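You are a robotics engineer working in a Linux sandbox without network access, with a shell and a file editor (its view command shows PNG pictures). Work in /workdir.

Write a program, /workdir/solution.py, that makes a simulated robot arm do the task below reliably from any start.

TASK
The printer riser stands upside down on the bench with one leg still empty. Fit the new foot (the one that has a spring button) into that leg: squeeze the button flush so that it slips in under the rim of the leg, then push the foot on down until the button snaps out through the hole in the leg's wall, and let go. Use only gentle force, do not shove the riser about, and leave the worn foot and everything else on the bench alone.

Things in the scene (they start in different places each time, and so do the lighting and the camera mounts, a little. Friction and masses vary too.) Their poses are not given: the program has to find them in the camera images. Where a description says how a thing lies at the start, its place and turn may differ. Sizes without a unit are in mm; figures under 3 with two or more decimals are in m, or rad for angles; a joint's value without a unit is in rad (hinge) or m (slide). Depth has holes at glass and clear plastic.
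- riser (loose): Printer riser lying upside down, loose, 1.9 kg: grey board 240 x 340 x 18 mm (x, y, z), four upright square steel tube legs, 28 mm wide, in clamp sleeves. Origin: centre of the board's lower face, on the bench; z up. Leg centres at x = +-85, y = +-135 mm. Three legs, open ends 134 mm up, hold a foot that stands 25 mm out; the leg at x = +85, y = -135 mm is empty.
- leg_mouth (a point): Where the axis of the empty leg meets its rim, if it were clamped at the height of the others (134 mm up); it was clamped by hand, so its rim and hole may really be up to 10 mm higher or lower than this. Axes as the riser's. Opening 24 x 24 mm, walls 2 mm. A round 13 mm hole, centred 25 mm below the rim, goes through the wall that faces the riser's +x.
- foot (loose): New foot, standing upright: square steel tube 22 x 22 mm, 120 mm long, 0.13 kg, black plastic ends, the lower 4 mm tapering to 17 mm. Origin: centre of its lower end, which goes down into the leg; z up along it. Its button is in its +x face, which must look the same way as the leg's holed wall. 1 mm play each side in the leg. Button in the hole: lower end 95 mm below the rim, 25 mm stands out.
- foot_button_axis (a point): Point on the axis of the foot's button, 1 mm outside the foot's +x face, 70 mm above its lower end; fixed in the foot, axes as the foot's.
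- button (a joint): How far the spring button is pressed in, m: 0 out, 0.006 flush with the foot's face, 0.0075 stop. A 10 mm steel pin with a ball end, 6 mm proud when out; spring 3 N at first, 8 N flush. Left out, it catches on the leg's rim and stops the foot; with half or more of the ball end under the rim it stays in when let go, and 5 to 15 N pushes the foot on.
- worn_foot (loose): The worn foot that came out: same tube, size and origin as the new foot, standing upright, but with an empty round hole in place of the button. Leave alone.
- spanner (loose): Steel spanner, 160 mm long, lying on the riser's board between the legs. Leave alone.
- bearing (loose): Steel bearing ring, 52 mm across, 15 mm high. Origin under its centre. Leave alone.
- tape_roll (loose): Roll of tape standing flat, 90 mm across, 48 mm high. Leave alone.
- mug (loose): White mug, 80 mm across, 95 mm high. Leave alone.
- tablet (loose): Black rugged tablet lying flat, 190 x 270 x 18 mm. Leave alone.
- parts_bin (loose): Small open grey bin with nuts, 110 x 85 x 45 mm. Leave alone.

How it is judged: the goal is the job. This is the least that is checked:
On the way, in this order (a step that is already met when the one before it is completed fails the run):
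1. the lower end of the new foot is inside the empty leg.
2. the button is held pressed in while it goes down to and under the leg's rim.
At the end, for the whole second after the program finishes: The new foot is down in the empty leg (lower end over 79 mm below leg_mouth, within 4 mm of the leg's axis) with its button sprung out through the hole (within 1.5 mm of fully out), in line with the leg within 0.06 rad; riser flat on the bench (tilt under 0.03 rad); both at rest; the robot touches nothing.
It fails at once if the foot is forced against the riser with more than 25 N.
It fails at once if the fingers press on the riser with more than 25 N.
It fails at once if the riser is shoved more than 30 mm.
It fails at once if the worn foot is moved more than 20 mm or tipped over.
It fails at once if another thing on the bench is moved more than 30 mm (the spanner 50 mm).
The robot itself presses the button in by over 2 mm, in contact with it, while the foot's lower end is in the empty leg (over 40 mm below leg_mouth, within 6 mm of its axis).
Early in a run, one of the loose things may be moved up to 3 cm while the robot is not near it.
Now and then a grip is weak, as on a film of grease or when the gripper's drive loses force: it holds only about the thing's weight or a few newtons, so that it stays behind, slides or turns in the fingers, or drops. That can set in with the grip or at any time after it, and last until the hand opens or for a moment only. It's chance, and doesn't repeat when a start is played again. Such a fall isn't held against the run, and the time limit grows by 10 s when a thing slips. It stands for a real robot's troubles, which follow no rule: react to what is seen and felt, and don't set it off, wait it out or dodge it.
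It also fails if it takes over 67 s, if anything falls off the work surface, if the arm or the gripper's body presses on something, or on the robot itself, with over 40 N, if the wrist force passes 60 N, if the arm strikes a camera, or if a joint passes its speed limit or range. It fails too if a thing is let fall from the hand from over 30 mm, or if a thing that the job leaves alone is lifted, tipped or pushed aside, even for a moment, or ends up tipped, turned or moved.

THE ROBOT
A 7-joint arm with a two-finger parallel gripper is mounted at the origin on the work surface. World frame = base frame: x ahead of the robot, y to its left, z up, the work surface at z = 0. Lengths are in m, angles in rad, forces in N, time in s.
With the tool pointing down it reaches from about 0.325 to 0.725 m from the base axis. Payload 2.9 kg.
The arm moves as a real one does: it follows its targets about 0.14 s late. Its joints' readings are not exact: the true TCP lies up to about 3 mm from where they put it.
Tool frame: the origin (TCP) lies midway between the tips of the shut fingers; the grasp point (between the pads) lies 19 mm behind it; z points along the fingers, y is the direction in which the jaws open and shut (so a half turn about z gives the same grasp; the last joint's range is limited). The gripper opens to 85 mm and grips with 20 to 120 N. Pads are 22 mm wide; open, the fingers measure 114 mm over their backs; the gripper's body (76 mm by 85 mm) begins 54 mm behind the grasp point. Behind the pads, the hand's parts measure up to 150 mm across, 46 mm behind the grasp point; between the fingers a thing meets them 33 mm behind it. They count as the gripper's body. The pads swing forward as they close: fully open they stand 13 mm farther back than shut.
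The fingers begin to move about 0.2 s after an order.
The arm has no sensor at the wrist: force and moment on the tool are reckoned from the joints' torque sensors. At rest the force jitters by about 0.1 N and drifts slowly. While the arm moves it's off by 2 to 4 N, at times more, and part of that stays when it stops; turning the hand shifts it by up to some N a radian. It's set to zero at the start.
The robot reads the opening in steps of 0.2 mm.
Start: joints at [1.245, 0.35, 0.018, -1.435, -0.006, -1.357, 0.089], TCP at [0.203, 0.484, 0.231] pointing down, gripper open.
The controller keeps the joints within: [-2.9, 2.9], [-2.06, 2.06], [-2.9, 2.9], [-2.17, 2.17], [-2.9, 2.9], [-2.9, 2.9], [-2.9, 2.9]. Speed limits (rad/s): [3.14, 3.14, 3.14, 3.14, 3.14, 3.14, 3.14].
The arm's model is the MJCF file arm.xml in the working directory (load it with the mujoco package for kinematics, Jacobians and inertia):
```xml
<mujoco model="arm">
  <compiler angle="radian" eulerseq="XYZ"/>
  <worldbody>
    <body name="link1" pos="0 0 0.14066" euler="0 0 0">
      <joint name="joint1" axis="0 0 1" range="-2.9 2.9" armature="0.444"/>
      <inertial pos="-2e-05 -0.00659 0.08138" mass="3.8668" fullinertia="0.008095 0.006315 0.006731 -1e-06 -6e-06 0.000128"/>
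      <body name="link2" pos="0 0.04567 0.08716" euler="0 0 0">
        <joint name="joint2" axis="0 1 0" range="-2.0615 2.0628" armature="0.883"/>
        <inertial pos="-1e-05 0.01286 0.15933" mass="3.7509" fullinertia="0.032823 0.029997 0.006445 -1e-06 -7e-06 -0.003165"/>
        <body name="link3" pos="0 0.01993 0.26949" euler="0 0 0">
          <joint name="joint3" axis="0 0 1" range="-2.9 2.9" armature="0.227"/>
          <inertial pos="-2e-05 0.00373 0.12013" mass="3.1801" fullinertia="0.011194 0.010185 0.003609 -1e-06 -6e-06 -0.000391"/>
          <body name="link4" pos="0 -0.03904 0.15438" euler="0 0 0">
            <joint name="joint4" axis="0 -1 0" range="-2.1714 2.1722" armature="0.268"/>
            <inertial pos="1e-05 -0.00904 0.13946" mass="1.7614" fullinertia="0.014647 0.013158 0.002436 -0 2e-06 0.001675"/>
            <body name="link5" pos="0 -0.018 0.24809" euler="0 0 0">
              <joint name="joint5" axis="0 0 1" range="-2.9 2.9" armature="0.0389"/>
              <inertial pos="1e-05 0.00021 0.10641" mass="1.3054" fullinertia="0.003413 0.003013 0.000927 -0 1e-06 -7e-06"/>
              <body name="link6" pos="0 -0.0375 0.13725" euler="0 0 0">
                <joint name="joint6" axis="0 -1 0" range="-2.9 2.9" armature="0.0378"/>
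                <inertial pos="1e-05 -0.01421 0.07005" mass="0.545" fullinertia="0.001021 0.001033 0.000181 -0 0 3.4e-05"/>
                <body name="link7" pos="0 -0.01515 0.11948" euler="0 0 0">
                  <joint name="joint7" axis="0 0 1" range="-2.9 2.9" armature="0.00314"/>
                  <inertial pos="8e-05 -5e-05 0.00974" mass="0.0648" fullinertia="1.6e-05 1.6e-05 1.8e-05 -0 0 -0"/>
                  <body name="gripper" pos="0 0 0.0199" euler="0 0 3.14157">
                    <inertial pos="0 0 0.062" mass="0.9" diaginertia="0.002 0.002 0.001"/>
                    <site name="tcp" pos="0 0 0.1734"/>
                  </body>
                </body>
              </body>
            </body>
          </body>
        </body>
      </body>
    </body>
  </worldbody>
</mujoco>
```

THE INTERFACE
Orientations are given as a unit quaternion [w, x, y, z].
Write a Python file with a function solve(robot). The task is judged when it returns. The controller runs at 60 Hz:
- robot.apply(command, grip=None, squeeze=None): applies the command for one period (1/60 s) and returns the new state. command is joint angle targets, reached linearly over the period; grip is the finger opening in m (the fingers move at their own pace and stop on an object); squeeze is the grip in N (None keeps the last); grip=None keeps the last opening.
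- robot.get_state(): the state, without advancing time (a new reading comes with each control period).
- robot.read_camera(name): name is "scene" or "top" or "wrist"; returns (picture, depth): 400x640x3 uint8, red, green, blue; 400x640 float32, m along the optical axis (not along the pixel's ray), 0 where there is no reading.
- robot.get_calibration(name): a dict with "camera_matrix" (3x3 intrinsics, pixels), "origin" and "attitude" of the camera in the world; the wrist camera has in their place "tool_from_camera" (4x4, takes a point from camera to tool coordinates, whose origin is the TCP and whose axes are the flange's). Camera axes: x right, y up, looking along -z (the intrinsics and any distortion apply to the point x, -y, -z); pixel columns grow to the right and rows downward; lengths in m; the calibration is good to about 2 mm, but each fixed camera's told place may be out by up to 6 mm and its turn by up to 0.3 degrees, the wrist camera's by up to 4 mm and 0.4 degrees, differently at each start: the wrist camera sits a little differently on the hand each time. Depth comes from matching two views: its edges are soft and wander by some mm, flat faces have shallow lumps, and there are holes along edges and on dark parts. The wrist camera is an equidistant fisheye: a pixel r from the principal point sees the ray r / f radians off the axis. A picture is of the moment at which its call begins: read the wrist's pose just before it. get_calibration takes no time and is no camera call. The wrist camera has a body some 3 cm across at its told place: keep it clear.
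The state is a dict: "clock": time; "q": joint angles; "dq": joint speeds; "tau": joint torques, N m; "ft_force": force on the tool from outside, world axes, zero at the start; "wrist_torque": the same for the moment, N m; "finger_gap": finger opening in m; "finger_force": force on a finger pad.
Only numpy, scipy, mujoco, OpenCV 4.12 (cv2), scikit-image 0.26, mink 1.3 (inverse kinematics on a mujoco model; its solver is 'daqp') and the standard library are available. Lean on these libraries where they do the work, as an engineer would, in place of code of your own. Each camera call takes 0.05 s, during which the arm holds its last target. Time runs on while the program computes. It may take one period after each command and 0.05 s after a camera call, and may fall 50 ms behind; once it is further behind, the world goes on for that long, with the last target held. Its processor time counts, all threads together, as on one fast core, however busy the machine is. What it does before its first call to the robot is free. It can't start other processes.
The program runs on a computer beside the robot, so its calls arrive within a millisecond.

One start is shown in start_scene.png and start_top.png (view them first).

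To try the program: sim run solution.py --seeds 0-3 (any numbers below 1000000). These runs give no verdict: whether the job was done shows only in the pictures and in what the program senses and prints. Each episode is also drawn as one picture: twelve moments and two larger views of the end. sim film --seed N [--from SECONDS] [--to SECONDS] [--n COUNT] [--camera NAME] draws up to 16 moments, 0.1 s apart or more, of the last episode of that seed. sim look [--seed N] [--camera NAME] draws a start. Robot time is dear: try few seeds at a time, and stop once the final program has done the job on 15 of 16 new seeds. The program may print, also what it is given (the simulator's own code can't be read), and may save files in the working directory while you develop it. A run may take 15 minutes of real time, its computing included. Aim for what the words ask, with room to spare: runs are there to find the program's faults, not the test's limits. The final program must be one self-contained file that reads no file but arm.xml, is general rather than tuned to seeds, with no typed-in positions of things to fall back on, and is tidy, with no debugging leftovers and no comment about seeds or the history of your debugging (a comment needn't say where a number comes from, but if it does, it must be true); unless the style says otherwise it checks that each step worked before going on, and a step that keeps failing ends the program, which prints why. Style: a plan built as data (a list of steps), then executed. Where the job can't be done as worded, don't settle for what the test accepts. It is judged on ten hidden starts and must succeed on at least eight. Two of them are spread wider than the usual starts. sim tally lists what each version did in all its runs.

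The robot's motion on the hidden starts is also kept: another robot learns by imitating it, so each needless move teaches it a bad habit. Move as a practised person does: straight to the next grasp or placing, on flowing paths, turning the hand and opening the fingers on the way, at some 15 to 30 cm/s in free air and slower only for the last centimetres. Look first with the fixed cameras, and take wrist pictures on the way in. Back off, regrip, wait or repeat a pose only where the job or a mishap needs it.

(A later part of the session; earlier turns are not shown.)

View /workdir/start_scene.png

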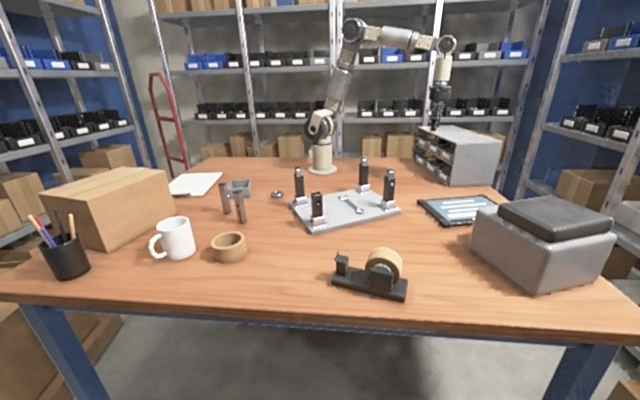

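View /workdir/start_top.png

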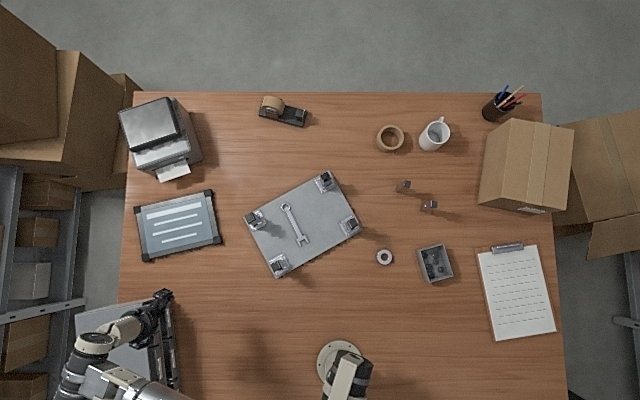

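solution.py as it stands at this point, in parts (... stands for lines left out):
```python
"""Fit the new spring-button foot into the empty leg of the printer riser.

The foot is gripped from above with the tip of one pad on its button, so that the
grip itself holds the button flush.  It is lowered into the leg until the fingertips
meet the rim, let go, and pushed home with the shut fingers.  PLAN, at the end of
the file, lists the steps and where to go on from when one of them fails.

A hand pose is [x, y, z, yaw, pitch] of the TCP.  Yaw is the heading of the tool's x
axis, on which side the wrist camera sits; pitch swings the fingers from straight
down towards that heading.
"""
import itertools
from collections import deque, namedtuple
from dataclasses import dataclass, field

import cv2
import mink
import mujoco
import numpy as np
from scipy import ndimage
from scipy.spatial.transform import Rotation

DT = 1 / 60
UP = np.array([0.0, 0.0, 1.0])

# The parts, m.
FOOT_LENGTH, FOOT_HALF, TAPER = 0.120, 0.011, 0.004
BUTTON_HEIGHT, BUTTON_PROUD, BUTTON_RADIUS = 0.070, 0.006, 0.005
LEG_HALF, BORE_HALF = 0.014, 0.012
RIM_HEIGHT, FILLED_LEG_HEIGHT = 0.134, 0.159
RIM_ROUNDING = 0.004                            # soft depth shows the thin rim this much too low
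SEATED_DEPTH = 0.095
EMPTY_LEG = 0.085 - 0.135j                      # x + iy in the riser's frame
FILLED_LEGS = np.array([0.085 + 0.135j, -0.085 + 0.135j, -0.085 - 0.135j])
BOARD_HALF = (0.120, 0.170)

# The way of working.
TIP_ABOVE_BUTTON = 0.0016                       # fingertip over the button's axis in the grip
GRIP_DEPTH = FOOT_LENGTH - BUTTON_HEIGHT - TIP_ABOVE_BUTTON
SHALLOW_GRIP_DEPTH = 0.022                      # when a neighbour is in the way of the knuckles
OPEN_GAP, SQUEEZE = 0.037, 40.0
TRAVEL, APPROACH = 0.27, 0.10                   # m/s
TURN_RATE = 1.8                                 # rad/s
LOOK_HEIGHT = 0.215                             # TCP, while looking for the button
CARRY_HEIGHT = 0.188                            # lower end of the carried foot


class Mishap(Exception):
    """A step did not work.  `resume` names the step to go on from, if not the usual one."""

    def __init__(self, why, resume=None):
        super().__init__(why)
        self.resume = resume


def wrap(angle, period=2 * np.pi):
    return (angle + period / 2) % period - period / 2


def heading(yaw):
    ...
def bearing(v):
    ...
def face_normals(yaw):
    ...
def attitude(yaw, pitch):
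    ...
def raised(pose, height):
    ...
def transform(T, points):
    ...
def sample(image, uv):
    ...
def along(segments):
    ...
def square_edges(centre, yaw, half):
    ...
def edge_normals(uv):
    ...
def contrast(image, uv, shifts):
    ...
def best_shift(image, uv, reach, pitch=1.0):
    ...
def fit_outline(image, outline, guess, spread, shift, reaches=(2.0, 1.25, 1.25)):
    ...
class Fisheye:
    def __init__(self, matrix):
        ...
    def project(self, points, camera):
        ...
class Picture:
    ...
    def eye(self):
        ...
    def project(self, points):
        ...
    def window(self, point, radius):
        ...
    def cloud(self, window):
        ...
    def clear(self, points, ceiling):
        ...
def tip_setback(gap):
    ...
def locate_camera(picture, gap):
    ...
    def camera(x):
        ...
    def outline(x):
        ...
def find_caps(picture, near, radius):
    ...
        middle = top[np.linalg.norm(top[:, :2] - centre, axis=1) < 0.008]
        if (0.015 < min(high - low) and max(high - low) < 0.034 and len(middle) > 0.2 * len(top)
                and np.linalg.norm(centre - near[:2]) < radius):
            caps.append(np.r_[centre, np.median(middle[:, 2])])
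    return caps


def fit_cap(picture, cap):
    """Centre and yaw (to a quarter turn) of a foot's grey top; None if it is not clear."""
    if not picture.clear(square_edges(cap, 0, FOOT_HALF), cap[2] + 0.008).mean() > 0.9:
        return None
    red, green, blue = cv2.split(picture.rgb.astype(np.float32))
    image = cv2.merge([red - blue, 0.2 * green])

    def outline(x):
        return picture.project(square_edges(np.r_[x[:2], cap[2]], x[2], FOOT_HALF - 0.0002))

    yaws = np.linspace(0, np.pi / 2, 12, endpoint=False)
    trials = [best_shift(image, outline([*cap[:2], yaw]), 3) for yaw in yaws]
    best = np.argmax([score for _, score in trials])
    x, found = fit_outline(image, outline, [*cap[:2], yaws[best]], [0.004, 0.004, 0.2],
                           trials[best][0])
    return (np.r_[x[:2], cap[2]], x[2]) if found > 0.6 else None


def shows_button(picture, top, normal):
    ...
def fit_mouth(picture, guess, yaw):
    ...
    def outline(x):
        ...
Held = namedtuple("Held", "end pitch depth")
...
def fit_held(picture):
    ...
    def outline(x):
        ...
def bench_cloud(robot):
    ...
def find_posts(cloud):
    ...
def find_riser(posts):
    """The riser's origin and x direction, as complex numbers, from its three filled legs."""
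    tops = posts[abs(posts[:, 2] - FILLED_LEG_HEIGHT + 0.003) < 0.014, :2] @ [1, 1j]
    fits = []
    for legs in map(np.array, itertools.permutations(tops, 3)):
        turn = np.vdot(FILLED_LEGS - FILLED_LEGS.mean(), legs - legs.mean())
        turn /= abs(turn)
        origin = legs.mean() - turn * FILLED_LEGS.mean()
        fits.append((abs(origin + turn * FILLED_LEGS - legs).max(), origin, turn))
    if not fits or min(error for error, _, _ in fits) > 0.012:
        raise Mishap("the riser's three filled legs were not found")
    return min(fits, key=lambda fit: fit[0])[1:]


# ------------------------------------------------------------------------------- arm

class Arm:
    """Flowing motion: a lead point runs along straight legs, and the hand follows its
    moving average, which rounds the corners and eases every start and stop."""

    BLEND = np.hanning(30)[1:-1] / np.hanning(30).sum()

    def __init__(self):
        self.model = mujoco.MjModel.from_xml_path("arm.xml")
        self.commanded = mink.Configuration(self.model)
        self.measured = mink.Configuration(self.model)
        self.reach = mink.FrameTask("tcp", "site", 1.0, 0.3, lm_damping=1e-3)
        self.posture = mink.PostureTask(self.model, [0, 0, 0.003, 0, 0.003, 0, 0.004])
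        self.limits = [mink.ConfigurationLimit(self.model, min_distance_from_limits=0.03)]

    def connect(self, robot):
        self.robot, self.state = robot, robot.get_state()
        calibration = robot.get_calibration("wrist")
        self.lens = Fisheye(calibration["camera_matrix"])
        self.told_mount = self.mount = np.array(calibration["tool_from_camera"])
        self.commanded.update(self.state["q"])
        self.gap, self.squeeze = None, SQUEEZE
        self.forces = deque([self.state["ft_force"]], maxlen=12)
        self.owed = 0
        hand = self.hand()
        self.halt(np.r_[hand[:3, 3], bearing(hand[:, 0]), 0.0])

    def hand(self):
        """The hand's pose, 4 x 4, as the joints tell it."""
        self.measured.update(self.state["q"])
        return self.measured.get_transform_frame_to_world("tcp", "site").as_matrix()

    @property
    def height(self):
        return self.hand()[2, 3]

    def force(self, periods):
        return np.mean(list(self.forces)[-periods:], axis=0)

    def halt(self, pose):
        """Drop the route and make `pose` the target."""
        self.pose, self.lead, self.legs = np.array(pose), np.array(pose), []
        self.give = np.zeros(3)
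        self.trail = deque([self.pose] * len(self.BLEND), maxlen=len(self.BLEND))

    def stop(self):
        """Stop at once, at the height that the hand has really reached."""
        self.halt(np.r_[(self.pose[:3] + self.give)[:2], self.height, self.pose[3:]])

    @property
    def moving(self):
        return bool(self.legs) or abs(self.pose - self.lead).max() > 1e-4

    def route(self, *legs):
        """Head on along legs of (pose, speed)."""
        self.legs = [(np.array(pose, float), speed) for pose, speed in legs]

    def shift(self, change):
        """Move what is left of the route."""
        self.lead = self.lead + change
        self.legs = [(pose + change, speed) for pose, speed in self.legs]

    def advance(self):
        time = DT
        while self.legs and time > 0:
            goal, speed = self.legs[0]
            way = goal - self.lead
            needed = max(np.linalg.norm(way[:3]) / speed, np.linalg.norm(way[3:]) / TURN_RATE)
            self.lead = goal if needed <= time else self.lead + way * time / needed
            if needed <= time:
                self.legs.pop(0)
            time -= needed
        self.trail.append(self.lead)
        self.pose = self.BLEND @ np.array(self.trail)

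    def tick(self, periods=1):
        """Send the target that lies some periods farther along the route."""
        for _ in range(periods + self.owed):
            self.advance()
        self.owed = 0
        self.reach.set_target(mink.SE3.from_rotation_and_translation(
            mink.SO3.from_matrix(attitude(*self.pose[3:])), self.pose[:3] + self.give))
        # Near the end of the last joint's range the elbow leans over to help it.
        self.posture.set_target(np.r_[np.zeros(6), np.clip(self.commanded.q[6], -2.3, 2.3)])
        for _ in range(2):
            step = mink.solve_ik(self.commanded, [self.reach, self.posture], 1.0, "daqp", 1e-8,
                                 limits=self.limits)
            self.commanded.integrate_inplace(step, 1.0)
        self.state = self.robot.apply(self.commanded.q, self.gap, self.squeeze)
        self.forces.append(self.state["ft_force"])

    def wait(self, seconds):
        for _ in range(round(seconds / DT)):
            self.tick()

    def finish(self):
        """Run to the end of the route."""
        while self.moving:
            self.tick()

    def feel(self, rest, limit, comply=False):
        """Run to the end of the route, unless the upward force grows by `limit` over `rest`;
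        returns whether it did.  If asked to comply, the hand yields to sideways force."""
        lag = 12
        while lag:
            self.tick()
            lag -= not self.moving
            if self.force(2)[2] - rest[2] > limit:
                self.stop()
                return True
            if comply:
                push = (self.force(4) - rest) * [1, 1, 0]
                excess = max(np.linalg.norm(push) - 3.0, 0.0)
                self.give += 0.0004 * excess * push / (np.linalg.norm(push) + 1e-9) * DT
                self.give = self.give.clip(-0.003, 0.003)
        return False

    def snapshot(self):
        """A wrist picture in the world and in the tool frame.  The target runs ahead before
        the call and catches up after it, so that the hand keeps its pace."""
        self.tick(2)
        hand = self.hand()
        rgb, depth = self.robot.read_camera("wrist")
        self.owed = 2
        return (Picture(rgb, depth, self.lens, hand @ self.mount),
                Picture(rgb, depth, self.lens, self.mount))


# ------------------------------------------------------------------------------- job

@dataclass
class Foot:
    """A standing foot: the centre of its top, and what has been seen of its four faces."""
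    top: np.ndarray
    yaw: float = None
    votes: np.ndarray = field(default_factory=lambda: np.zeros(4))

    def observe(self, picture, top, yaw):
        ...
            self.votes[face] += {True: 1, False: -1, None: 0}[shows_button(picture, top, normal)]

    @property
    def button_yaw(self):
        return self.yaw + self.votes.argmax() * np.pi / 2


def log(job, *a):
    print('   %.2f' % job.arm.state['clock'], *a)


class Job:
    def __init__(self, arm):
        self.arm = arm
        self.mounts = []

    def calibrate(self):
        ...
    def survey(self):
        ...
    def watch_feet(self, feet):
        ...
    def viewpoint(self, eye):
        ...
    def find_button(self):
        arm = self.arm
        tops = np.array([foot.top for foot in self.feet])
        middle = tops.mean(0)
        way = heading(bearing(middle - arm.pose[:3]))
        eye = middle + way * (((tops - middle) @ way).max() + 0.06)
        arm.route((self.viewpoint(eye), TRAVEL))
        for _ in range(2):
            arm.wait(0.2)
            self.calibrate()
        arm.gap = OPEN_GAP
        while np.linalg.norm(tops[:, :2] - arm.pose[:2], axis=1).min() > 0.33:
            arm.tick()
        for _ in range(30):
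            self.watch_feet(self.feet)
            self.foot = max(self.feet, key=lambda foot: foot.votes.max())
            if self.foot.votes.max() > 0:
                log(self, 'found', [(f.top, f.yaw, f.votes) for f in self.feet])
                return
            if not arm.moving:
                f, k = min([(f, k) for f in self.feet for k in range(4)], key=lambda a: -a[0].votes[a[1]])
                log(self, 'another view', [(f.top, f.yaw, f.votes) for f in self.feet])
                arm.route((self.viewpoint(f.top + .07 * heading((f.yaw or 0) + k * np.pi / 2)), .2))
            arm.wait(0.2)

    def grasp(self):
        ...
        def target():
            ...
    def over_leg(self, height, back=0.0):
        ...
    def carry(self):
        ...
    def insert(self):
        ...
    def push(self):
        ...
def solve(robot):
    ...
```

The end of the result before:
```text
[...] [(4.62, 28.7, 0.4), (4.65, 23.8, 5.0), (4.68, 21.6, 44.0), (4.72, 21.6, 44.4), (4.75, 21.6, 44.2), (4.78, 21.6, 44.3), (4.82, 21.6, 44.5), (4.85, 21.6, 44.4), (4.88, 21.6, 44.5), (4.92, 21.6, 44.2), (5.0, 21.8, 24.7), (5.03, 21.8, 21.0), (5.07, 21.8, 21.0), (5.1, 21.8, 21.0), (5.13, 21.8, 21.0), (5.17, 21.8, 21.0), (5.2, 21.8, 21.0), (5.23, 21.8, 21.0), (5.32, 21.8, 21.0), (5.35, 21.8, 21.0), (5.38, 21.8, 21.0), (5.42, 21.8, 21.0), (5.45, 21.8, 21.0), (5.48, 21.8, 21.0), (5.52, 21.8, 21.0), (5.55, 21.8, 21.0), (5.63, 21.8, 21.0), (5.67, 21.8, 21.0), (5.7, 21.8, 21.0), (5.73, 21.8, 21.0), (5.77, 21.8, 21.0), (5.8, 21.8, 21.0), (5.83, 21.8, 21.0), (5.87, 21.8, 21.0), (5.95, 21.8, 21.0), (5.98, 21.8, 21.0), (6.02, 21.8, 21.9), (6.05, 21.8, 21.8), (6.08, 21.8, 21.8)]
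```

```bash
cd /workdir/dev; python - <<'E'
s=open('p1_head.py').read()
s=s.replace('''class Mishap(Exception):
    """A step did not work.  `resume` names the step to go on from, if not the usual one."""

    def __init__(self, why, resume=None):
        super().__init__(why)
        self.resume = resume
''','''# What is known of the new foot.  Each step of the plan starts from one of these.
Stage = Enum("Stage", "UNSEEN STANDING CHOSEN GRIPPED LIFTED OVER_LEG ON_RIM UNDER_RIM PUSHED "
                      "SEATED LOST LYING")


class Mishap(Exception):
    """A step did not work, and has left the foot at `stage` (None: beyond mending)."""

    def __init__(self, why, stage):
        super().__init__(why)
        self.stage = stage
''')
s=s.replace("from dataclasses import dataclass, field\n","from dataclasses import dataclass, field\nfrom enum import Enum\n")
s=s.replace('''were not found")''','''were not found", Stage.UNSEEN)''')
s=s.replace("TIP_ABOVE_BUTTON = 0.0016 ","TIP_ABOVE_BUTTON = 0.001  ").replace("LOOK_HEIGHT = 0.215 ","LOOK_HEIGHT = 0.230 ")
s=s.replace("OPEN_GAP, SQUEEZE = 0.037, 40.0","OPEN_GAP, SQUEEZE, FIRM_SQUEEZE = 0.037, 40.0, 80.0")
s=s.replace("RIM_ROUNDING = 0.004 ","RIM_ROUNDING = 0.005 ")
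s=s.replace('''the file, lists the steps and where to go on from when one of them fails.''','''the file, lists the steps, those that mend a slip or a drop included.''')
s=s.replace('''def fit_cap(picture''','''def top_height(picture, place, low, high):
    """Height of the flat top seen above a place, between two heights; None if there is none."""
    p = picture.cloud(picture.window(np.r_[place[:2], (low + high) / 2], (high - low) / 2 + 0.01))
    z = p[np.linalg.norm(p[..., :2] - place[:2], axis=-1) < 0.007][:, 2]
    z = z[(z > low) & (z < high)]
    if len(z) < 30:
        return None
    top = z[abs(z - np.percentile(z, 70)) < 0.002]
    return np.median(top) if len(top) > 0.4 * len(z) else None


def fit_cap(picture''')
open('p1_head.py','w').write(s)

s=open('p2_arm.py').read()
s=s.replace('''class Arm:''','''def overreach(pose):
    """How far the wrist would lie outside the arm's comfortable range; 0 if inside."""
    wrist = pose[:3] - 0.3128 * attitude(*pose[3:])[:, 2]
    distance = np.linalg.norm(wrist - 0.2278 * UP)
    return max(distance - 0.797, 0.39 - distance, 0.0)


def hand_yaw(yaw, place):
    """That turn of `yaw` which is nearest the middle of the last joint's range at a place."""
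    middle = bearing(place) + 0.09
    return middle + wrap(yaw - middle)


def wrist_strain(yaw, place):
    return max(abs(yaw - bearing(place) - 0.09) - 2.6, 0.0)


def hand_hits(pose, gap, points):
    """Whether the hand or its camera would touch any of some points."""
    x, y, z = ((points - pose[:3]) @ attitude(*pose[3:])).T
    margin, back, side = 0.003, -z - tip_setback(gap), abs(y) - gap / 2
    knuckle = np.interp(back, [0.022, 0.044, 0.06, 0.09], [0.015, 0.033, 0.036, 0.050])
    fingers = ((back > -0.001) & (back < 0.11) & (side < knuckle + margin)
               & (abs(x) < np.where(back < 0.034, 0.011, 0.020) + margin))
    body = (z < -0.065) & (z > -0.36) & (np.hypot(x, y) < np.where(z > -0.2, 0.052, 0.085))
    camera = (abs(z + 0.142) < 0.028) & (abs(x - 0.06) < 0.038) & (abs(y - 0.008) < 0.03)
    return np.count_nonzero(fingers | body | camera) > 1


class Arm:''')
s=s.replace('''    def finish(self):''','''    def wait_for(self, condition, seconds=1.5):
        for _ in range(round(seconds / DT)):
            if condition():
                break
            self.tick()

    def finish(self):''')
a=s.index('    def feel('); b=s.index('    def snapshot(')
s=s[:a]+'''    def comply(self, rest):
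        """Yield to sideways force beyond the noise about the reading `rest`."""
        push = (self.force(4) - rest) * [1, 1, 0]
        size = np.linalg.norm(push)
        if size > 3.0:
            self.give = (self.give + 0.0004 * (size - 3.0) * push / size * DT).clip(-0.003, 0.003)

    def feel(self, rest, limit, meanwhile=lambda: None):
        """Run to the end of the route, but stop if the upward force grows by more than `limit`
        (N, or a function giving that) over the reading `rest`.  Returns whether it did."""
        lag = 12
        while lag:
            self.tick()
            if self.force(2)[2] - rest[2] > (limit() if callable(limit) else limit):
                self.stop()
                return True
            meanwhile()
            lag -= not self.moving
        return False

'''+s[b:]
s=s.replace('''    def force(self''','''    @property
    def opening(self):
        return self.state["finger_gap"]

    def force(self''')
open('p2_arm.py','w').write(s)
E
cat > p3_job.py <<'E'
# ------------------------------------------------------------------------------- job

@dataclass
class Foot:
    """A standing foot: the centre of its top, and what has been seen of its four faces."""
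    top: np.ndarray
    yaw: float = None
    votes: np.ndarray = field(default_factory=lambda: np.zeros(4))

    def observe(self, picture, top, yaw):
        turn = 0.0 if self.yaw is None else wrap(yaw - self.yaw, np.pi / 2)
        if abs(turn) > 0.5:
            self.votes[:] = 0
        self.top, self.yaw = top, yaw if self.yaw is None else self.yaw + turn
        for face, normal in enumerate(face_normals(self.yaw)):
            self.votes[face] += {True: 2, False: -1, None: 0}[shows_button(picture, top, normal)]

    @property
    def button_yaw(self):
        return self.yaw + self.votes.argmax() * np.pi / 2

    def points(self):
        grid = np.array(list(itertools.product(np.linspace(-FOOT_HALF, FOOT_HALF, 7), repeat=2)))
        level = self.top + grid @ face_normals(self.yaw or 0.0)[:2]
        return np.concatenate([level - drop * UP for drop in (0.0, 0.02, 0.04, 0.06)])


class Job:
    """The steps of the plan, and what they have found out so far."""

    def __init__(self, arm):
        self.arm = arm
        self.mounts = []        # sightings of the wrist camera's pose on the hand
        self.clutter = None     # points of all that stands on the bench, but for the loose feet
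        self.feet = []          # the standing feet that may be the new one
        self.others = []        # those that are not
        self.foot = None        # the new one
        self.mouth = self.leg_yaw = None
        self.rim = None         # the hand's height when its fingertips touch the rim
        self.grip_turn = None   # the hand's yaw less the button's
        self.grip_pose = None
        self.helds = []         # sightings of the foot in the hand since it last moved there
        self.top = None         # height of the foot's top once it stands in the leg
        self.last_seen = None   # where a dropped foot was last known to be
        self.fallen = None

    # -- finding the new foot

    def survey(self):
        cloud = bench_cloud(self.arm.robot)
        posts = find_posts(cloud)
        origin, turn = find_riser(posts)
        leg = origin + turn * EMPTY_LEG
        self.mouth, self.leg_yaw = np.array([leg.real, leg.imag, RIM_HEIGHT]), np.angle(turn)
        local = (posts[:, :2] @ [1, 1j] - origin) / turn
        standing = (abs(local.real) > BOARD_HALF[0]) | (abs(local.imag) > BOARD_HALF[1])
        standing &= abs(posts[:, 2] - FOOT_LENGTH + 0.004) < 0.009
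        standing &= np.hypot(posts[:, 0], posts[:, 1]) < 0.78
        standing &= np.linalg.norm(posts[:, :2] - self.arm.pose[:2], axis=1) > 0.15
        self.feet = [Foot(np.r_[post[:2], FOOT_LENGTH]) for post in posts[standing]]
        if not self.feet:
            raise Mishap("no standing foot was seen", Stage.UNSEEN)
        p = cloud[(cloud[..., 2] > 0.012) & (cloud[..., 2] < 0.26)]
        keep = (0.2 < np.hypot(p[:, 0], p[:, 1])) & (np.hypot(p[:, 0], p[:, 1]) < 1.0)
        for foot in self.feet:
            keep &= np.linalg.norm(p[:, :2] - foot.top[:2], axis=1) > 0.032
        self.clutter = p[keep]
        self.calibrate()
        log(self, self.mouth, self.leg_yaw, [f.top for f in self.feet])

    def calibrate(self):
        _, picture = self.arm.snapshot()
        picture.camera = self.arm.told_mount
        mount = locate_camera(picture, self.arm.opening)
        if mount is not None:
            self.mounts.append(mount)
            self.arm.mount = np.median(self.mounts, axis=0)

    def watch_feet(self):
        """Take a picture, and learn from it where the standing feet are and what they show."""
        picture, _ = self.arm.snapshot()
        everyone = self.feet + self.others
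        for foot in everyone:
            if np.linalg.norm(foot.top - picture.eye) > 0.43:
                continue
            caps = [cap for cap in find_caps(picture, foot.top, 0.042)
                    if all(np.linalg.norm(cap - other.top) > 0.014
                           for other in everyone if other is not foot)]
            if caps:
                seen = fit_cap(picture, min(caps, key=lambda cap: np.linalg.norm(cap - foot.top)))
                if seen:
                    foot.observe(picture, *seen)

    def viewpoint(self, eye, height=LOOK_HEIGHT):
        """The hand's pose that brings the camera over a place, or as near as it reaches."""
        yaw = bearing(eye)
        pose = np.r_[eye[:2] - self.arm.mount[0, 3] * heading(yaw)[:2], height, yaw, 0.0]
        pose[:2] *= 1 - 1.2 * overreach(pose) / np.linalg.norm(pose[:2])
        return pose

    def next_eye(self, visited):
        """Where the camera sees the most faces not yet ruled out, for the least way."""
        steps = np.arange(-0.12, 0.121, 0.03)
        eyes = np.array([foot.top + [x, y, 0] for foot in self.feet for x in steps for y in steps])
        outward = eyes[:, :2] / np.linalg.norm(eyes[:, :2], axis=1, keepdims=True)
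        gain = np.zeros(len(eyes))
        for foot in self.feet:
            away = eyes - foot.top
            in_view = (abs((away[:, :2] * outward).sum(1) - 0.005) < 0.075) & (
                np.linalg.norm(away, axis=1) < 0.2)
            facing = away @ face_normals(foot.yaw or 0.0).T > 0.045
            gain += in_view * (facing @ 8.0 ** np.minimum(foot.votes, 0))
        ways = np.linalg.norm(eyes[:, None, :2] - np.array(visited)[:, :2], axis=-1)
        return eyes[np.argmax(gain * (ways.min(1) > 0.04) / (ways[:, -1] + 0.1))]

    def find_button(self):
        """Fly over the feet, looking at their faces, until one shows the button."""
        arm = self.arm
        tops = np.array([foot.top for foot in self.feet])
        middle = tops.mean(0)
        way = heading(bearing(middle - arm.pose[:3]))
        eyes = [middle + way * (((tops - middle) @ way).max() + 0.06)]
        rise = np.r_[arm.lead[:2], max(arm.lead[2], 0.19), arm.lead[3:]]
        arm.route((rise, TRAVEL), (self.viewpoint(eyes[0]), TRAVEL))
        for _ in range(4):
            if len(self.mounts) < 3:
                arm.wait(0.2)
                self.calibrate()
        if not self.mounts:
            raise Mishap("the wrist camera did not find the fingertips", Stage.STANDING)
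        arm.gap = OPEN_GAP
        arm.wait_for(lambda: np.linalg.norm(tops[:, :2] - arm.pose[:2], axis=1).min() < 0.33, 4.0)
        while len(eyes) < 8:
            arrived = np.linalg.norm(arm.pose - arm.lead) < 0.02 and not arm.legs
            self.watch_feet()
            self.foot = max(self.feet, key=lambda foot: foot.votes.max())
            if self.foot.votes.max() > 0:
                log(self, 'found', [(f.top, f.yaw, f.votes) for f in self.feet])
                return
            if arrived:
                eyes.append(self.next_eye(eyes))
                log(self, 'another view', eyes[-1], [(f.top, f.yaw, f.votes) for f in self.feet])
                arm.route((self.viewpoint(eyes[-1]), 0.2))
            arm.wait(0.15)
        raise Mishap("no standing foot shows a button", Stage.LOST)

    # -- picking it up

    def obstacles(self):
        return np.concatenate([self.clutter] + [foot.points() for foot in self.feet + self.others
                                                if foot is not self.foot])

    def grip_at(self, turn, depth):
        """The hand's pose for a grip.  A pad on the button meets the foot first, so the hand
        stands a little towards it."""
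        button = self.foot.button_yaw
        offset = 0.0015 * heading(button) * (depth == GRIP_DEPTH)
        return np.r_[self.foot.top + offset - depth * UP, button + turn, 0.0]

    def choose_grip(self):
        """(turn, depth): on the button if there is room, and with the least turning."""
        obstacles, button = self.obstacles(), self.foot.button_yaw
        options = []
        for depth, quarter in [(GRIP_DEPTH, 1), (GRIP_DEPTH, 3)] + [
                (SHALLOW_GRIP_DEPTH, quarter) for quarter in range(4)]:
            pick = hand_yaw(button + quarter * np.pi / 2, self.foot.top)
            put = hand_yaw(self.leg_yaw + quarter * np.pi / 2, self.mouth)
            cost = abs(pick - self.arm.lead[3]) + 0.6 * abs(put - pick)
            cost += 6 * (wrist_strain(pick, self.foot.top) + wrist_strain(put, self.mouth))
            cost += 20 * (depth != GRIP_DEPTH) + 10 * (quarter % 2 == 0)
            cost += 100 * hand_hits(self.grip_at(pick - button, depth), OPEN_GAP, obstacles)
            options.append((cost, pick - button, depth))
        return min(options)[1:]

    def shut(self):
        """Close on the foot.  Returns whether the button's spring was felt on the way."""
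        arm, sprung = self.arm, False
        arm.gap = 0.0
        for _ in range(60):
            arm.tick()
            sprung |= 0.0228 < arm.opening < 0.0285 and arm.state["finger_force"] > 2.0
            if arm.state["finger_force"] > 25 or arm.opening < 0.015:
                break
        return sprung

    def grasp(self):
        arm, foot = self.arm, self.foot
        arm.gap, arm.squeeze = OPEN_GAP, SQUEEZE
        turn, depth = self.choose_grip()
        goal = self.grip_at(turn, depth)
        arm.route((raised(goal, depth + 0.05), TRAVEL), (goal, APPROACH))
        sightings = 0
        while arm.lead[2] > foot.top[2] - 0.012:
            before = foot.top
            self.watch_feet()
            sightings += foot.top is not before and arm.height < foot.top[2] + 0.12
            change = self.grip_at(turn, depth) - goal
            if (foot.votes.max() <= 0 or abs(change[3]) > 0.5
                    or len(arm.legs) == 1 and np.linalg.norm(change[:2]) > 0.006):
                arm.route((raised(goal, depth + 0.06), TRAVEL))
                raise Mishap("the foot is not as it was seen", Stage.STANDING)
            if depth == GRIP_DEPTH and hand_hits(goal + change, OPEN_GAP, self.obstacles()):
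                turn, depth = self.choose_grip()
                goal = self.grip_at(turn, depth)
                arm.route((raised(goal, depth + 0.05), TRAVEL), (goal, APPROACH))
            else:
                arm.shift(change)
                goal = goal + change
            arm.wait(0.15)
        if not sightings:
            arm.route((raised(goal, depth + 0.06), TRAVEL))
            raise Mishap("the foot is no longer in sight", Stage.LOST)
        rest = arm.force(12)
        self.last_seen = foot.top
        while arm.moving:
            arm.tick()
            if arm.force(2)[2] - rest[2] > 10:
                arm.stop()
                self.leave(depth + 0.03)
                raise Mishap("the hand met something on its way down", Stage.STANDING)
        sprung = self.shut()
        log(self, 'gripped', arm.opening, sprung, depth, arm.hand()[:3, 3] - goal[:3])
        if not 0.02 < arm.opening < 0.0235 or depth == GRIP_DEPTH and not sprung:
            self.leave(depth + 0.03)
            foot.votes[:] = 0
            raise Mishap("the fingers did not close on the foot and its button", Stage.STANDING)
        self.others += [other for other in self.feet if other is not foot]
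        self.feet = [foot]
        self.grip_turn, self.grip_pose = turn, goal
        self.helds = []
        self.held = Held(np.array([0, 0, FOOT_LENGTH - depth]), 0.0, depth)

    def leave(self, height):
        """Open the fingers and draw the hand straight up."""
        self.arm.gap = OPEN_GAP
        self.arm.wait_for(lambda: self.arm.opening > 0.03)
        self.arm.route((raised(self.arm.pose, height), 0.15))
        self.arm.wait_for(lambda: not self.arm.legs)

    # -- carrying it

    def watch_held(self):
        """Take a picture, and learn from it how the foot sits in the hand."""
        world, tool = self.arm.snapshot()
        held = fit_held(tool)
        if held:
            if abs(held.depth - self.held.depth) > 0.002 or abs(held.pitch - self.held.pitch) > 0.02:
                log(self, 'SLID', held, self.arm.state['finger_force'], self.arm.height)
                self.helds = []
                self.arm.squeeze = FIRM_SQUEEZE
            self.helds = self.helds[-4:] + [held]
            self.held = Held(*(np.median(values, axis=0) for values in zip(*self.helds)))
        else:
            log(self, 'no held fit', self.arm.opening)
        return world

    def check_held(self):
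        arm = self.arm
        if arm.opening < 0.015:
            arm.halt(arm.pose) if arm.height < self.mouth[2] + 0.1 else arm.halt_gently()
            raise Mishap("the foot slipped out of the fingers", Stage.LOST)
        self.last_seen = arm.hand()[:3, 3]

    def travel(self, seconds):
        for _ in range(round(seconds / DT)):
            self.arm.tick()
            self.check_held()

    def lift(self):
        """Raise the foot clear of its neighbours; put it down again if the grip is weak."""
        arm, start, depth = self.arm, self.grip_pose, self.held.depth
        arm.route((raised(start, CARRY_HEIGHT), 0.2))
        periods = 0
        while arm.lead[2] < start[2] + 0.13:
            arm.tick()
            self.check_held()
            periods += 1
            if periods % 14 == 0 and periods > 14:
                self.watch_held()
            if arm.state["finger_force"] < 12 or depth - self.held.depth > 0.006:
                break
        else:
            return
        arm.stop()
        arm.wait(0.15)
        self.watch_held()
        ground = raised(start, depth - self.held.depth)
        if arm.height > ground[2] + 0.002:
            arm.route((raised(ground, min(0.006, arm.height - ground[2])), 0.08), (ground, 0.012))
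            arm.feel(arm.force(8), 5.0, self.check_held)
        self.leave(self.held.depth + 0.02)
        raise Mishap("the grip was weak", Stage.CHOSEN)

    def over_leg(self, height, aside=(0.0, 0.0)):
        """The hand's pose that holds the foot upright with its end at a height over the rim,
        and aside of the leg by so much along the tool's x and y."""
        yaw = self.put_yaw + wrap(self.leg_yaw - self.put_yaw, np.pi / 2)
        pitch = -self.held.pitch if abs(self.held.pitch) > 0.015 else 0.0
        end = self.mouth + height * UP + attitude(yaw, 0.0)[:, :2] @ aside
        return np.r_[end - attitude(yaw, pitch) @ self.held.end, yaw, pitch]

    def carry(self):
        """Bring the foot to a place just short of the leg, from which the camera sees the whole
        mouth past it, measure the mouth, and go on to it."""
        arm = self.arm
        self.put_yaw = hand_yaw(self.leg_yaw + self.grip_turn, self.mouth)
        views = [(0.055, (-0.02, 0)), (0.05, (0, 0.037)), (0.05, (0, -0.037)),
                 (0.025, (-0.03, 0)), (0.02, (0, 0.035)), (0.02, (0, -0.035))]

        def detour(view):
            pose = self.over_leg(*view)
            return (np.linalg.norm(pose[:2] - arm.lead[:2]) + np.linalg.norm(view[1])
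                    + 100 * overreach(pose) + (view[0] < 0.04))

        view = min(views, key=detour)
        goal = self.over_leg(*view)
        way = goal - arm.lead
        length = np.linalg.norm(way[:2])
        if length < 0.1:
            arm.route((np.r_[arm.lead[:2], goal[2], arm.lead[3:]], APPROACH), (goal, APPROACH))
        else:
            clear = CARRY_HEIGHT + self.held.end[2]
            first, last = arm.lead + way * 0.045 / length, goal - way * min(0.1 / length, 0.5)
            first[2], last[2] = clear, max(clear - 0.008, goal[2])
            arm.route((first, TRAVEL), (last, TRAVEL), (goal, 0.2))
        sightings, weights, close, waited = [], [], 0, 0
        while close < 3:
            self.travel(0.25 if arm.legs and not close else 0.05)
            before = self.over_leg(0.0)
            picture = self.watch_held()
            distance = np.linalg.norm(arm.hand()[:2, 3] - self.mouth[:2])
            seen = fit_mouth(picture, self.mouth, self.leg_yaw) if distance < 0.2 else None
            if seen:
                sightings.append(np.r_[seen])
                weights.append(1 / max(distance, 0.04) ** 2)
                mean = np.average(sightings, axis=0, weights=weights)
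                self.mouth, self.leg_yaw = mean[:3], mean[3]
                log(self, 'mouth', round(distance, 3), seen[0], round(seen[1], 3), self.held.end)
            arm.shift(self.over_leg(0.0) - before)
            waited += not arm.legs
            if close:
                close += 1
            elif seen and distance < 0.05 or sightings and waited > 8:
                close = 1
                arm.route((self.over_leg(view[0] / 2), 0.08), (self.over_leg(0.006), 0.06))
            elif waited > 8:
                raise Mishap("the mouth of the leg was not seen", Stage.LIFTED)
        log(self, view, self.held)

    # -- fitting it

    def insert(self):
        """Lower the foot into the leg until the fingertips, or a button that is out, meet the rim."""
        arm = self.arm
        while arm.legs:
            self.travel(DT)
        arm.wait_for(lambda: np.linalg.norm(arm.hand()[:2, 3] - arm.pose[:2]) < 0.002, 1.0)
        rest, depth, periods = arm.force(12), self.held.depth, itertools.count(1)

        def descent():
            """Slow where the foot enters, and where the pads or the button may meet the rim."""
            level = self.over_leg(0.0)
            level[2] += depth - self.held.depth
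            level[2] = self.over_leg(0.0)[2] + self.held.depth - depth
            sunk = FOOT_LENGTH - depth if self.on_button(depth) else BUTTON_HEIGHT - BUTTON_RADIUS
            legs = [(-0.005, 0.018), (0.005 - sunk, 0.045), (-0.006 - sunk, 0.008)]
            return [(raised(level, z), speed) for z, speed in legs if level[2] + z < arm.lead[2]]

        def watch():
            nonlocal depth
            arm.comply(rest)
            self.check_held()
            if next(periods) % 20 == 0 and len(arm.legs) > 1:
                height = arm.height
                top = top_height(arm.snapshot()[0], self.mouth, height, height + 0.06)
                if top and top - arm.height < depth - 0.003:
                    depth = top - arm.height
                    log(self, 'SLID in', depth)
                    arm.route(*descent())

        arm.route(*descent())
        touched = arm.feel(rest, 5.0, watch)
        sunk = self.mouth[2] - arm.height + FOOT_LENGTH - depth
        log(self, 'touch', touched, 'tips - seen', arm.height - self.mouth[2], 'sunk', sunk, 'give', arm.give)
        if sunk < 0.057:
            raise Mishap("the foot did not slide into the leg", Stage.LIFTED)
        return self.let_go(touched and self.on_button(depth) and sunk > FOOT_LENGTH - depth - 0.005)

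    def on_button(self, depth):
        return depth > GRIP_DEPTH - 0.0025 and abs(self.held.pitch) < 0.06

    def let_go(self, on_rim):
        """Release the foot in the leg and see how it stands.  If the fingertips were on the rim
        the button should be under it, and the hand goes straight on upwards."""
        arm = self.arm
        start, height = arm.pose, arm.height
        arm.gap = OPEN_GAP
        if on_rim:
            self.rim = height
            arm.wait(0.05)
            arm.route((raised(start, FOOT_LENGTH - BUTTON_HEIGHT + 0.005), 0.15))
        arm.wait(0.45)
        self.top = top_height(arm.snapshot()[0], self.mouth, self.mouth[2] + 0.015,
                              self.mouth[2] + 0.075)
        log(self, 'let go', on_rim, self.top and self.top - height)
        if self.top is None:
            self.last_seen = self.mouth
            raise Mishap("the foot is not to be seen in the leg", Stage.LOST)
        under = on_rim and self.top - self.rim < FOOT_LENGTH - BUTTON_HEIGHT + 0.0012
        return Stage.UNDER_RIM if under else Stage.ON_RIM

    def press_button(self):
        """The button rests on the rim: squeeze it flush, and lower it under the rim."""
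        arm = self.arm
        arm.gap, arm.squeeze = OPEN_GAP, SQUEEZE
        yaw = min((hand_yaw(self.leg_yaw + s * np.pi / 2, self.mouth) for s in (1, -1)),
                  key=lambda yaw: abs(yaw - arm.lead[3]) + 6 * wrist_strain(yaw, self.mouth))
        goal = np.r_[self.mouth + 0.001 * heading(self.leg_yaw), yaw, 0.0]
        goal[2] = max(self.top - GRIP_DEPTH, self.mouth[2] - 0.003)
        legs = [(raised(goal, 0.004), 0.06), (goal, 0.012)]
        if np.linalg.norm(arm.lead[:2] - goal[:2]) > 0.006 or abs(arm.lead - goal)[3:].max() > 0.1:
            above = max(self.top + 0.035, arm.lead[2])
            legs = [(np.r_[arm.lead[:2], above, arm.lead[3:]], 0.15),
                    (np.r_[goal[:2], above, goal[3:]], TRAVEL),
                    (np.r_[goal[:2], self.top + 0.02, goal[3:]], 0.15)] + legs
        elif arm.lead[2] < goal[2] + 0.004:
            legs = legs[1:]
        arm.route(*legs)
        arm.wait_for(lambda: len(arm.legs) < 3, 6.0)
        arm.feel(arm.force(12), 7.0)
        sprung = self.shut()
        log(self, 'regrip', sprung, arm.opening, arm.height - self.mouth[2])
        rest = arm.force(12)
        arm.route((np.r_[arm.pose[:2], self.mouth[2] - 0.006, arm.pose[3:]], 0.008))
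        touched = arm.feel(rest, 6.0, lambda: arm.comply(rest))
        log(self, 'sunk', touched, arm.height - self.mouth[2])
        if self.let_go(touched and arm.height < self.mouth[2] + 0.005) is not Stage.UNDER_RIM:
            raise Mishap("the button did not stay under the rim", Stage.ON_RIM)

    def push_home(self):
        """Push on the foot's top with the shut fingers until the button, out in the hole, stops it."""
        arm = self.arm
        arm.wait_for(lambda: arm.height > self.top - 0.014)
        arm.gap = 0.0
        arm.wait_for(lambda: arm.opening < 0.02)
        seat = np.r_[arm.lead[:2], self.rim + FOOT_LENGTH - SEATED_DEPTH, arm.lead[3], 0.0]
        arm.route((raised(seat, 0.001), 0.028), (raised(seat, -0.006), 0.007))
        stopped = arm.feel(arm.force(10), lambda: 18.0 if arm.height > seat[2] else 4.5)
        miss = arm.height - seat[2]
        log(self, 'pushed', stopped, arm.height - self.rim)
        arm.route((raised(arm.pose, 0.07), 0.15))
        if miss > 0.002:
            self.last_seen = self.mouth
            raise Mishap("the foot would not be pushed down", Stage.LOST)
        if not stopped:
            raise Mishap("the button did not catch in the hole", None)

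    def check_seat(self):
        arm = self.arm
        arm.finish()
        seat = self.rim + FOOT_LENGTH - SEATED_DEPTH
        top = top_height(arm.snapshot()[0], self.mouth, seat - 0.015, seat + 0.04)
        log(self, 'seat', top and top - self.rim)
        if top is None or not -0.0045 < top - seat < 0.002:
            self.last_seen = self.mouth
            raise Mishap("the foot does not stand at its seat", Stage.LOST)

#RECOVERY

Step = namedtuple("Step", "name needs action gives tries")

PLAN = [
    Step("survey the bench", Stage.UNSEEN, Job.survey, Stage.STANDING, 3),
    Step("find the button", Stage.STANDING, Job.find_button, Stage.CHOSEN, 6),
    Step("grip the foot on its button", Stage.CHOSEN, Job.grasp, Stage.GRIPPED, 6),
    Step("lift the foot", Stage.GRIPPED, Job.lift, Stage.LIFTED, 5),
    Step("carry it to the leg", Stage.LIFTED, Job.carry, Stage.OVER_LEG, 5),
    Step("lower it into the leg", Stage.OVER_LEG, Job.insert, Stage.UNDER_RIM, 4),
    Step("push it home", Stage.UNDER_RIM, Job.push_home, Stage.PUSHED, 3),
    Step("check the seat", Stage.PUSHED, Job.check_seat, Stage.SEATED, 3),
    # Only after a slip, a drop, or a grip that had to stay off the button:
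    Step("squeeze the button at the rim", Stage.ON_RIM, Job.press_button, Stage.UNDER_RIM, 4),
    Step("look for the foot", Stage.LOST, Job.look_for_foot, Stage.STANDING, 5),
    Step("stand the foot up", Stage.LYING, Job.stand_up, Stage.STANDING, 3),
]


def solve(robot):
    """Run the step that fits the stage reached, until the foot is seated.  A step that ends
    otherwise than planned returns its stage; one that fails raises a Mishap."""
    arm = Arm()
    job = Job(arm)
    arm.connect(robot)
    stage, runs, why = Stage.UNSEEN, Counter(), ""
    while stage is not Stage.SEATED:
        step = next((step for step in PLAN if step.needs is stage), None)
        if step is None or runs[step.name] == step.tries:
            print(f"Gave up: {why}.")
            arm.finish()
            return
        runs[step.name] += 1
        try:
            stage = step.action(job) or step.gives
        except Mishap as mishap:
            stage, why = mishap.stage, f"could not {step.name}: {mishap}"
            print(f"At {arm.state['clock']:.1f} s, {why}.")
    print("The foot is fitted.")
E
cat > p4_rec.py <<'E'
    # -- after a drop

    def look_for_foot(self):
        arm = self.arm
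        arm.gap = OPEN_GAP
        arm.route((np.r_[arm.lead[:2], .27, arm.lead[3:]], TRAVEL), (self.viewpoint(self.last_seen, .27), TRAVEL))
        arm.finish(); arm.wait(.8); arm.snapshot(); arm.robot.read_camera('top')
        arm.route((self.viewpoint(self.last_seen, .19), TRAVEL)); arm.finish(); arm.wait(.2); arm.snapshot()
        raise Mishap('stub', None)

    def stand_up(self):
        pass

E
python - <<'E'
s=open('p1_head.py').read().replace("from collections import deque","from collections import Counter, deque"); open('p1_head.py','w').write(s)
s=open('p3_job.py').read()
s=s.replace("            level[2] += depth - self.held.depth\n            level[2] = self.over_leg(0.0)[2] + self.held.depth - depth\n","            level[2] += self.held.depth - depth\n")
s=s.replace("            arm.halt(arm.pose) if arm.height < self.mouth[2] + 0.1 else arm.halt_gently()\n","            if arm.height < self.mouth[2] + 0.08:\n                arm.stop()\n            arm.route((raised(arm.pose, 0.01), TRAVEL))\n")
open('p3_job.py','w').write(s)
E
cat > mk.sh <<'E'
cd /workdir; python - <<'P'
r=lambda n:open('dev/'+n).read()
s=r('p1_head.py')+r('p2_arm.py')+r('p3_job.py').replace('#RECOVERY\n',r('p4_rec.py'))
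open('dev/full.py','w').write(s+"\ndef log(job, *a):\n    print('   %.2f' % job.arm.state['clock'], *a)\n")
import re
open('solution.py','w').write(re.sub(r'^ *log\(self.*\n','',re.sub(r'^ *else:\n *log\(self.*\n','',s,flags=re.M),flags=re.M))
P
cat dev/full.py $1 dev/rec.py > dev/run.py
E
cat > drop.py <<'E'

_travel = Job.travel
def travel(self, seconds):
    if not hasattr(self, 'when'):
        self.when = self.arm.state['clock'] + np.random.default_rng().uniform(0.0, 1.8)
    if self.when and self.arm.state['clock'] > self.when:
        self.when = 0; log(self, 'FORCED DROP', self.arm.hand()[:3, 3])
        self.arm.gap = .03; self.arm.wait(.25); self.arm.gap = 0.0
    _travel(self, seconds)
Job.travel = travel
E
sh mk.sh dev/drop.py; cd ..;  sim run dev/run.py --seeds 16-19 | grep -v -e drawn -e ' mouth '
```

```text
seed 16: ran (11.72 s, 0.07 s of it while the program computed)
  peaks (forces smoothed over 0.04 s; joint_speed as a share of its limit): {'wrist_N': 9.11, 'joint_speed': 0.57}
  printed:
    tag 0.35719
       0.13 [0.4191 0.0453 0.134 ] -2.1547360041340777 [array([ 0.5227, -0.3399,  0.12  ]), array([ 0.4229, -0.0788,  0.12  ])]
       2.07 found [(array([ 0.5227, -0.3399,  0.12  ]), None, array([0., 0., 0., 0.])), (array([ 0.4161, -0.0918,  0.1189]), 1.0675037295107974, array([ 2., -3.,  0.,  0.]))]
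       4.18 gripped 0.021581999999999997 True 0.04899999999999999 [-0.0001 -0.0003  0.0006]
       4.67 SLID Held(end=array([0.0028, 0.0005, 0.0755]), pitch=0.038651588903978164, depth=0.044484329583740094) 48.16465616226196 0.09207184471599295
       6.07 FORCED DROP [ 0.4159 -0.0251  0.2604]
       6.63 no held fit 0.021581999999999997
    At 6.7 s, could not carry it to the leg: the foot slipped out of the fingers.
    At 10.4 s, could not look for the foot: stub.
    Gave up: could not look for the foot: stub.
seed 17: ran (12.67 s, 0.06 s of it while the program computed)
  peaks (forces smoothed over 0.04 s; joint_speed as a share of its limit): {'wrist_N': 6.6, 'joint_speed': 0.67}
  printed:
    tag 0.38430
       0.12 [0.643  0.0264 0.134 ] -0.08764140970159282 [array([ 0.479 , -0.3468,  0.12  ]), array([ 0.4743, -0.2304,  0.12  ])]
       3.74 another view [ 0.5413 -0.2788  0.1185] [(array([ 0.4889, -0.3532,  0.1184]), 0.20718882863746282, array([ 0., -5.,  0., -1.])), (array([ 0.4813, -0.2488,  0.1185]), -0.06076373230151058, array([ 0., -5., -4., -2.]))]
       4.39 found [(array([ 0.4887, -0.3525,  0.1184]), 0.20904134368316687, array([-1., -5.,  0., -3.])), (array([ 0.4815, -0.2507,  0.1184]), -0.042871640262171856, array([ 1., -5., -4., -5.]))]
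       6.72 gripped 0.021581999999999997 True 0.04899999999999999 [-0.0003 -0.0004  0.0006]
       7.66 FORCED DROP [ 0.4804 -0.2515  0.1793]
       8.22 no held fit 0.021581999999999997
    At 8.3 s, could not carry it to the leg: the foot slipped out of the fingers.
    At 11.3 s, could not look for the foot: stub.
    Gave up: could not look for the foot: stub.
seed 18: ran (16.9 s, 0.18 s of it while the program computed)
  peaks (forces smoothed over 0.04 s; joint_speed as a share of its limit): {'wrist_N': 6.3, 'joint_speed': 0.67}
  printed:
    tag 0.36694
       0.25 [0.4377 0.2087 0.134 ] 2.7605494591983666 [array([ 0.535 , -0.1988,  0.12  ]), array([ 0.5223, -0.2909,  0.12  ])]
       3.63 another view [ 0.5251 -0.3565  0.1185] [(array([ 0.537 , -0.2051,  0.1188]), 0.19769294913526383, array([ 0., -4., -2., -2.])), (array([ 0.5251, -0.2665,  0.1185]), 0.5338415547098992, array([-4., -4.,  0.,  0.]))]
       3.85 found [(array([ 0.5366, -0.203 ,  0.119 ]), 0.1991244147904956, array([ 0., -4., -2., -3.])), (array([ 0.5249, -0.2652,  0.119 ]), 0.5328318456115314, array([-4., -4.,  0.,  2.]))]
       6.18 gripped 0.021581999999999997 True 0.04899999999999999 [0.0002 0.0001 0.0006]
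    At 7.4 s, could not lift the foot: the grip was weak.
       9.18 gripped 0.021581999999999997 True 0.04899999999999999 [-0.     -0.0004  0.0006]
       11.38 FORCED DROP [0.4924 0.0231 0.2557]
       11.95 no held fit 0.021581999999999997
    At 12.0 s, could not carry it to the leg: the foot slipped out of the fingers.
    At 15.6 s, could not look for the foot: stub.
    Gave up: could not look for the foot: stub.
seed 19: ran (13.51 s, 0.07 s of it while the program computed)
  peaks (forces smoothed over 0.04 s; joint_speed as a share of its limit): {'wrist_N': 6.64, 'joint_speed': 0.58}
  printed:
    tag 0.37986
       0.14 [0.6143 0.0055 0.134 ] -0.38150537669230516 [array([ 0.5223, -0.2267,  0.12  ]), array([ 0.4468, -0.3011,  0.12  ])]
       3.62 another view [ 0.4348 -0.3571  0.1188] [(array([ 0.5248, -0.2407,  0.119 ]), -0.11848784441324733, array([ 0., -5., -6., -2.])), (array([ 0.4648, -0.2971,  0.1188]), 0.3438951553888111, array([-7., -3.,  0., -1.]))]
       4.28 found [(array([ 0.522 , -0.2405,  0.1191]), -0.13269116011317816, array([ 0., -5., -7., -5.])), (array([ 0.4621, -0.297 ,  0.1186]), 0.3512824374292931, array([-8., -3.,  2., -4.]))]
       6.36 gripped 0.021581999999999997 True 0.04899999999999999 [ 0.0003 -0.0003  0.0006]
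       8.56 FORCED DROP [ 0.5765 -0.072   0.259 ]
       8.93 SLID Held(end=array([-0.0009,  0.0015,  0.093 ]), pitch=0.005634898606048456, depth=0.027030850584522682) 0.0 0.2569119235127425
       9.04 no held fit 0.030095999999999998
       9.16 no held fit 0.016631999999999997
    At 9.2 s, could not carry it to the leg: the foot slipped out of the fingers.
    At 12.2 s, could not look for the foot: stub.
    Gave up: could not look for the foot: stub.
4 run
```

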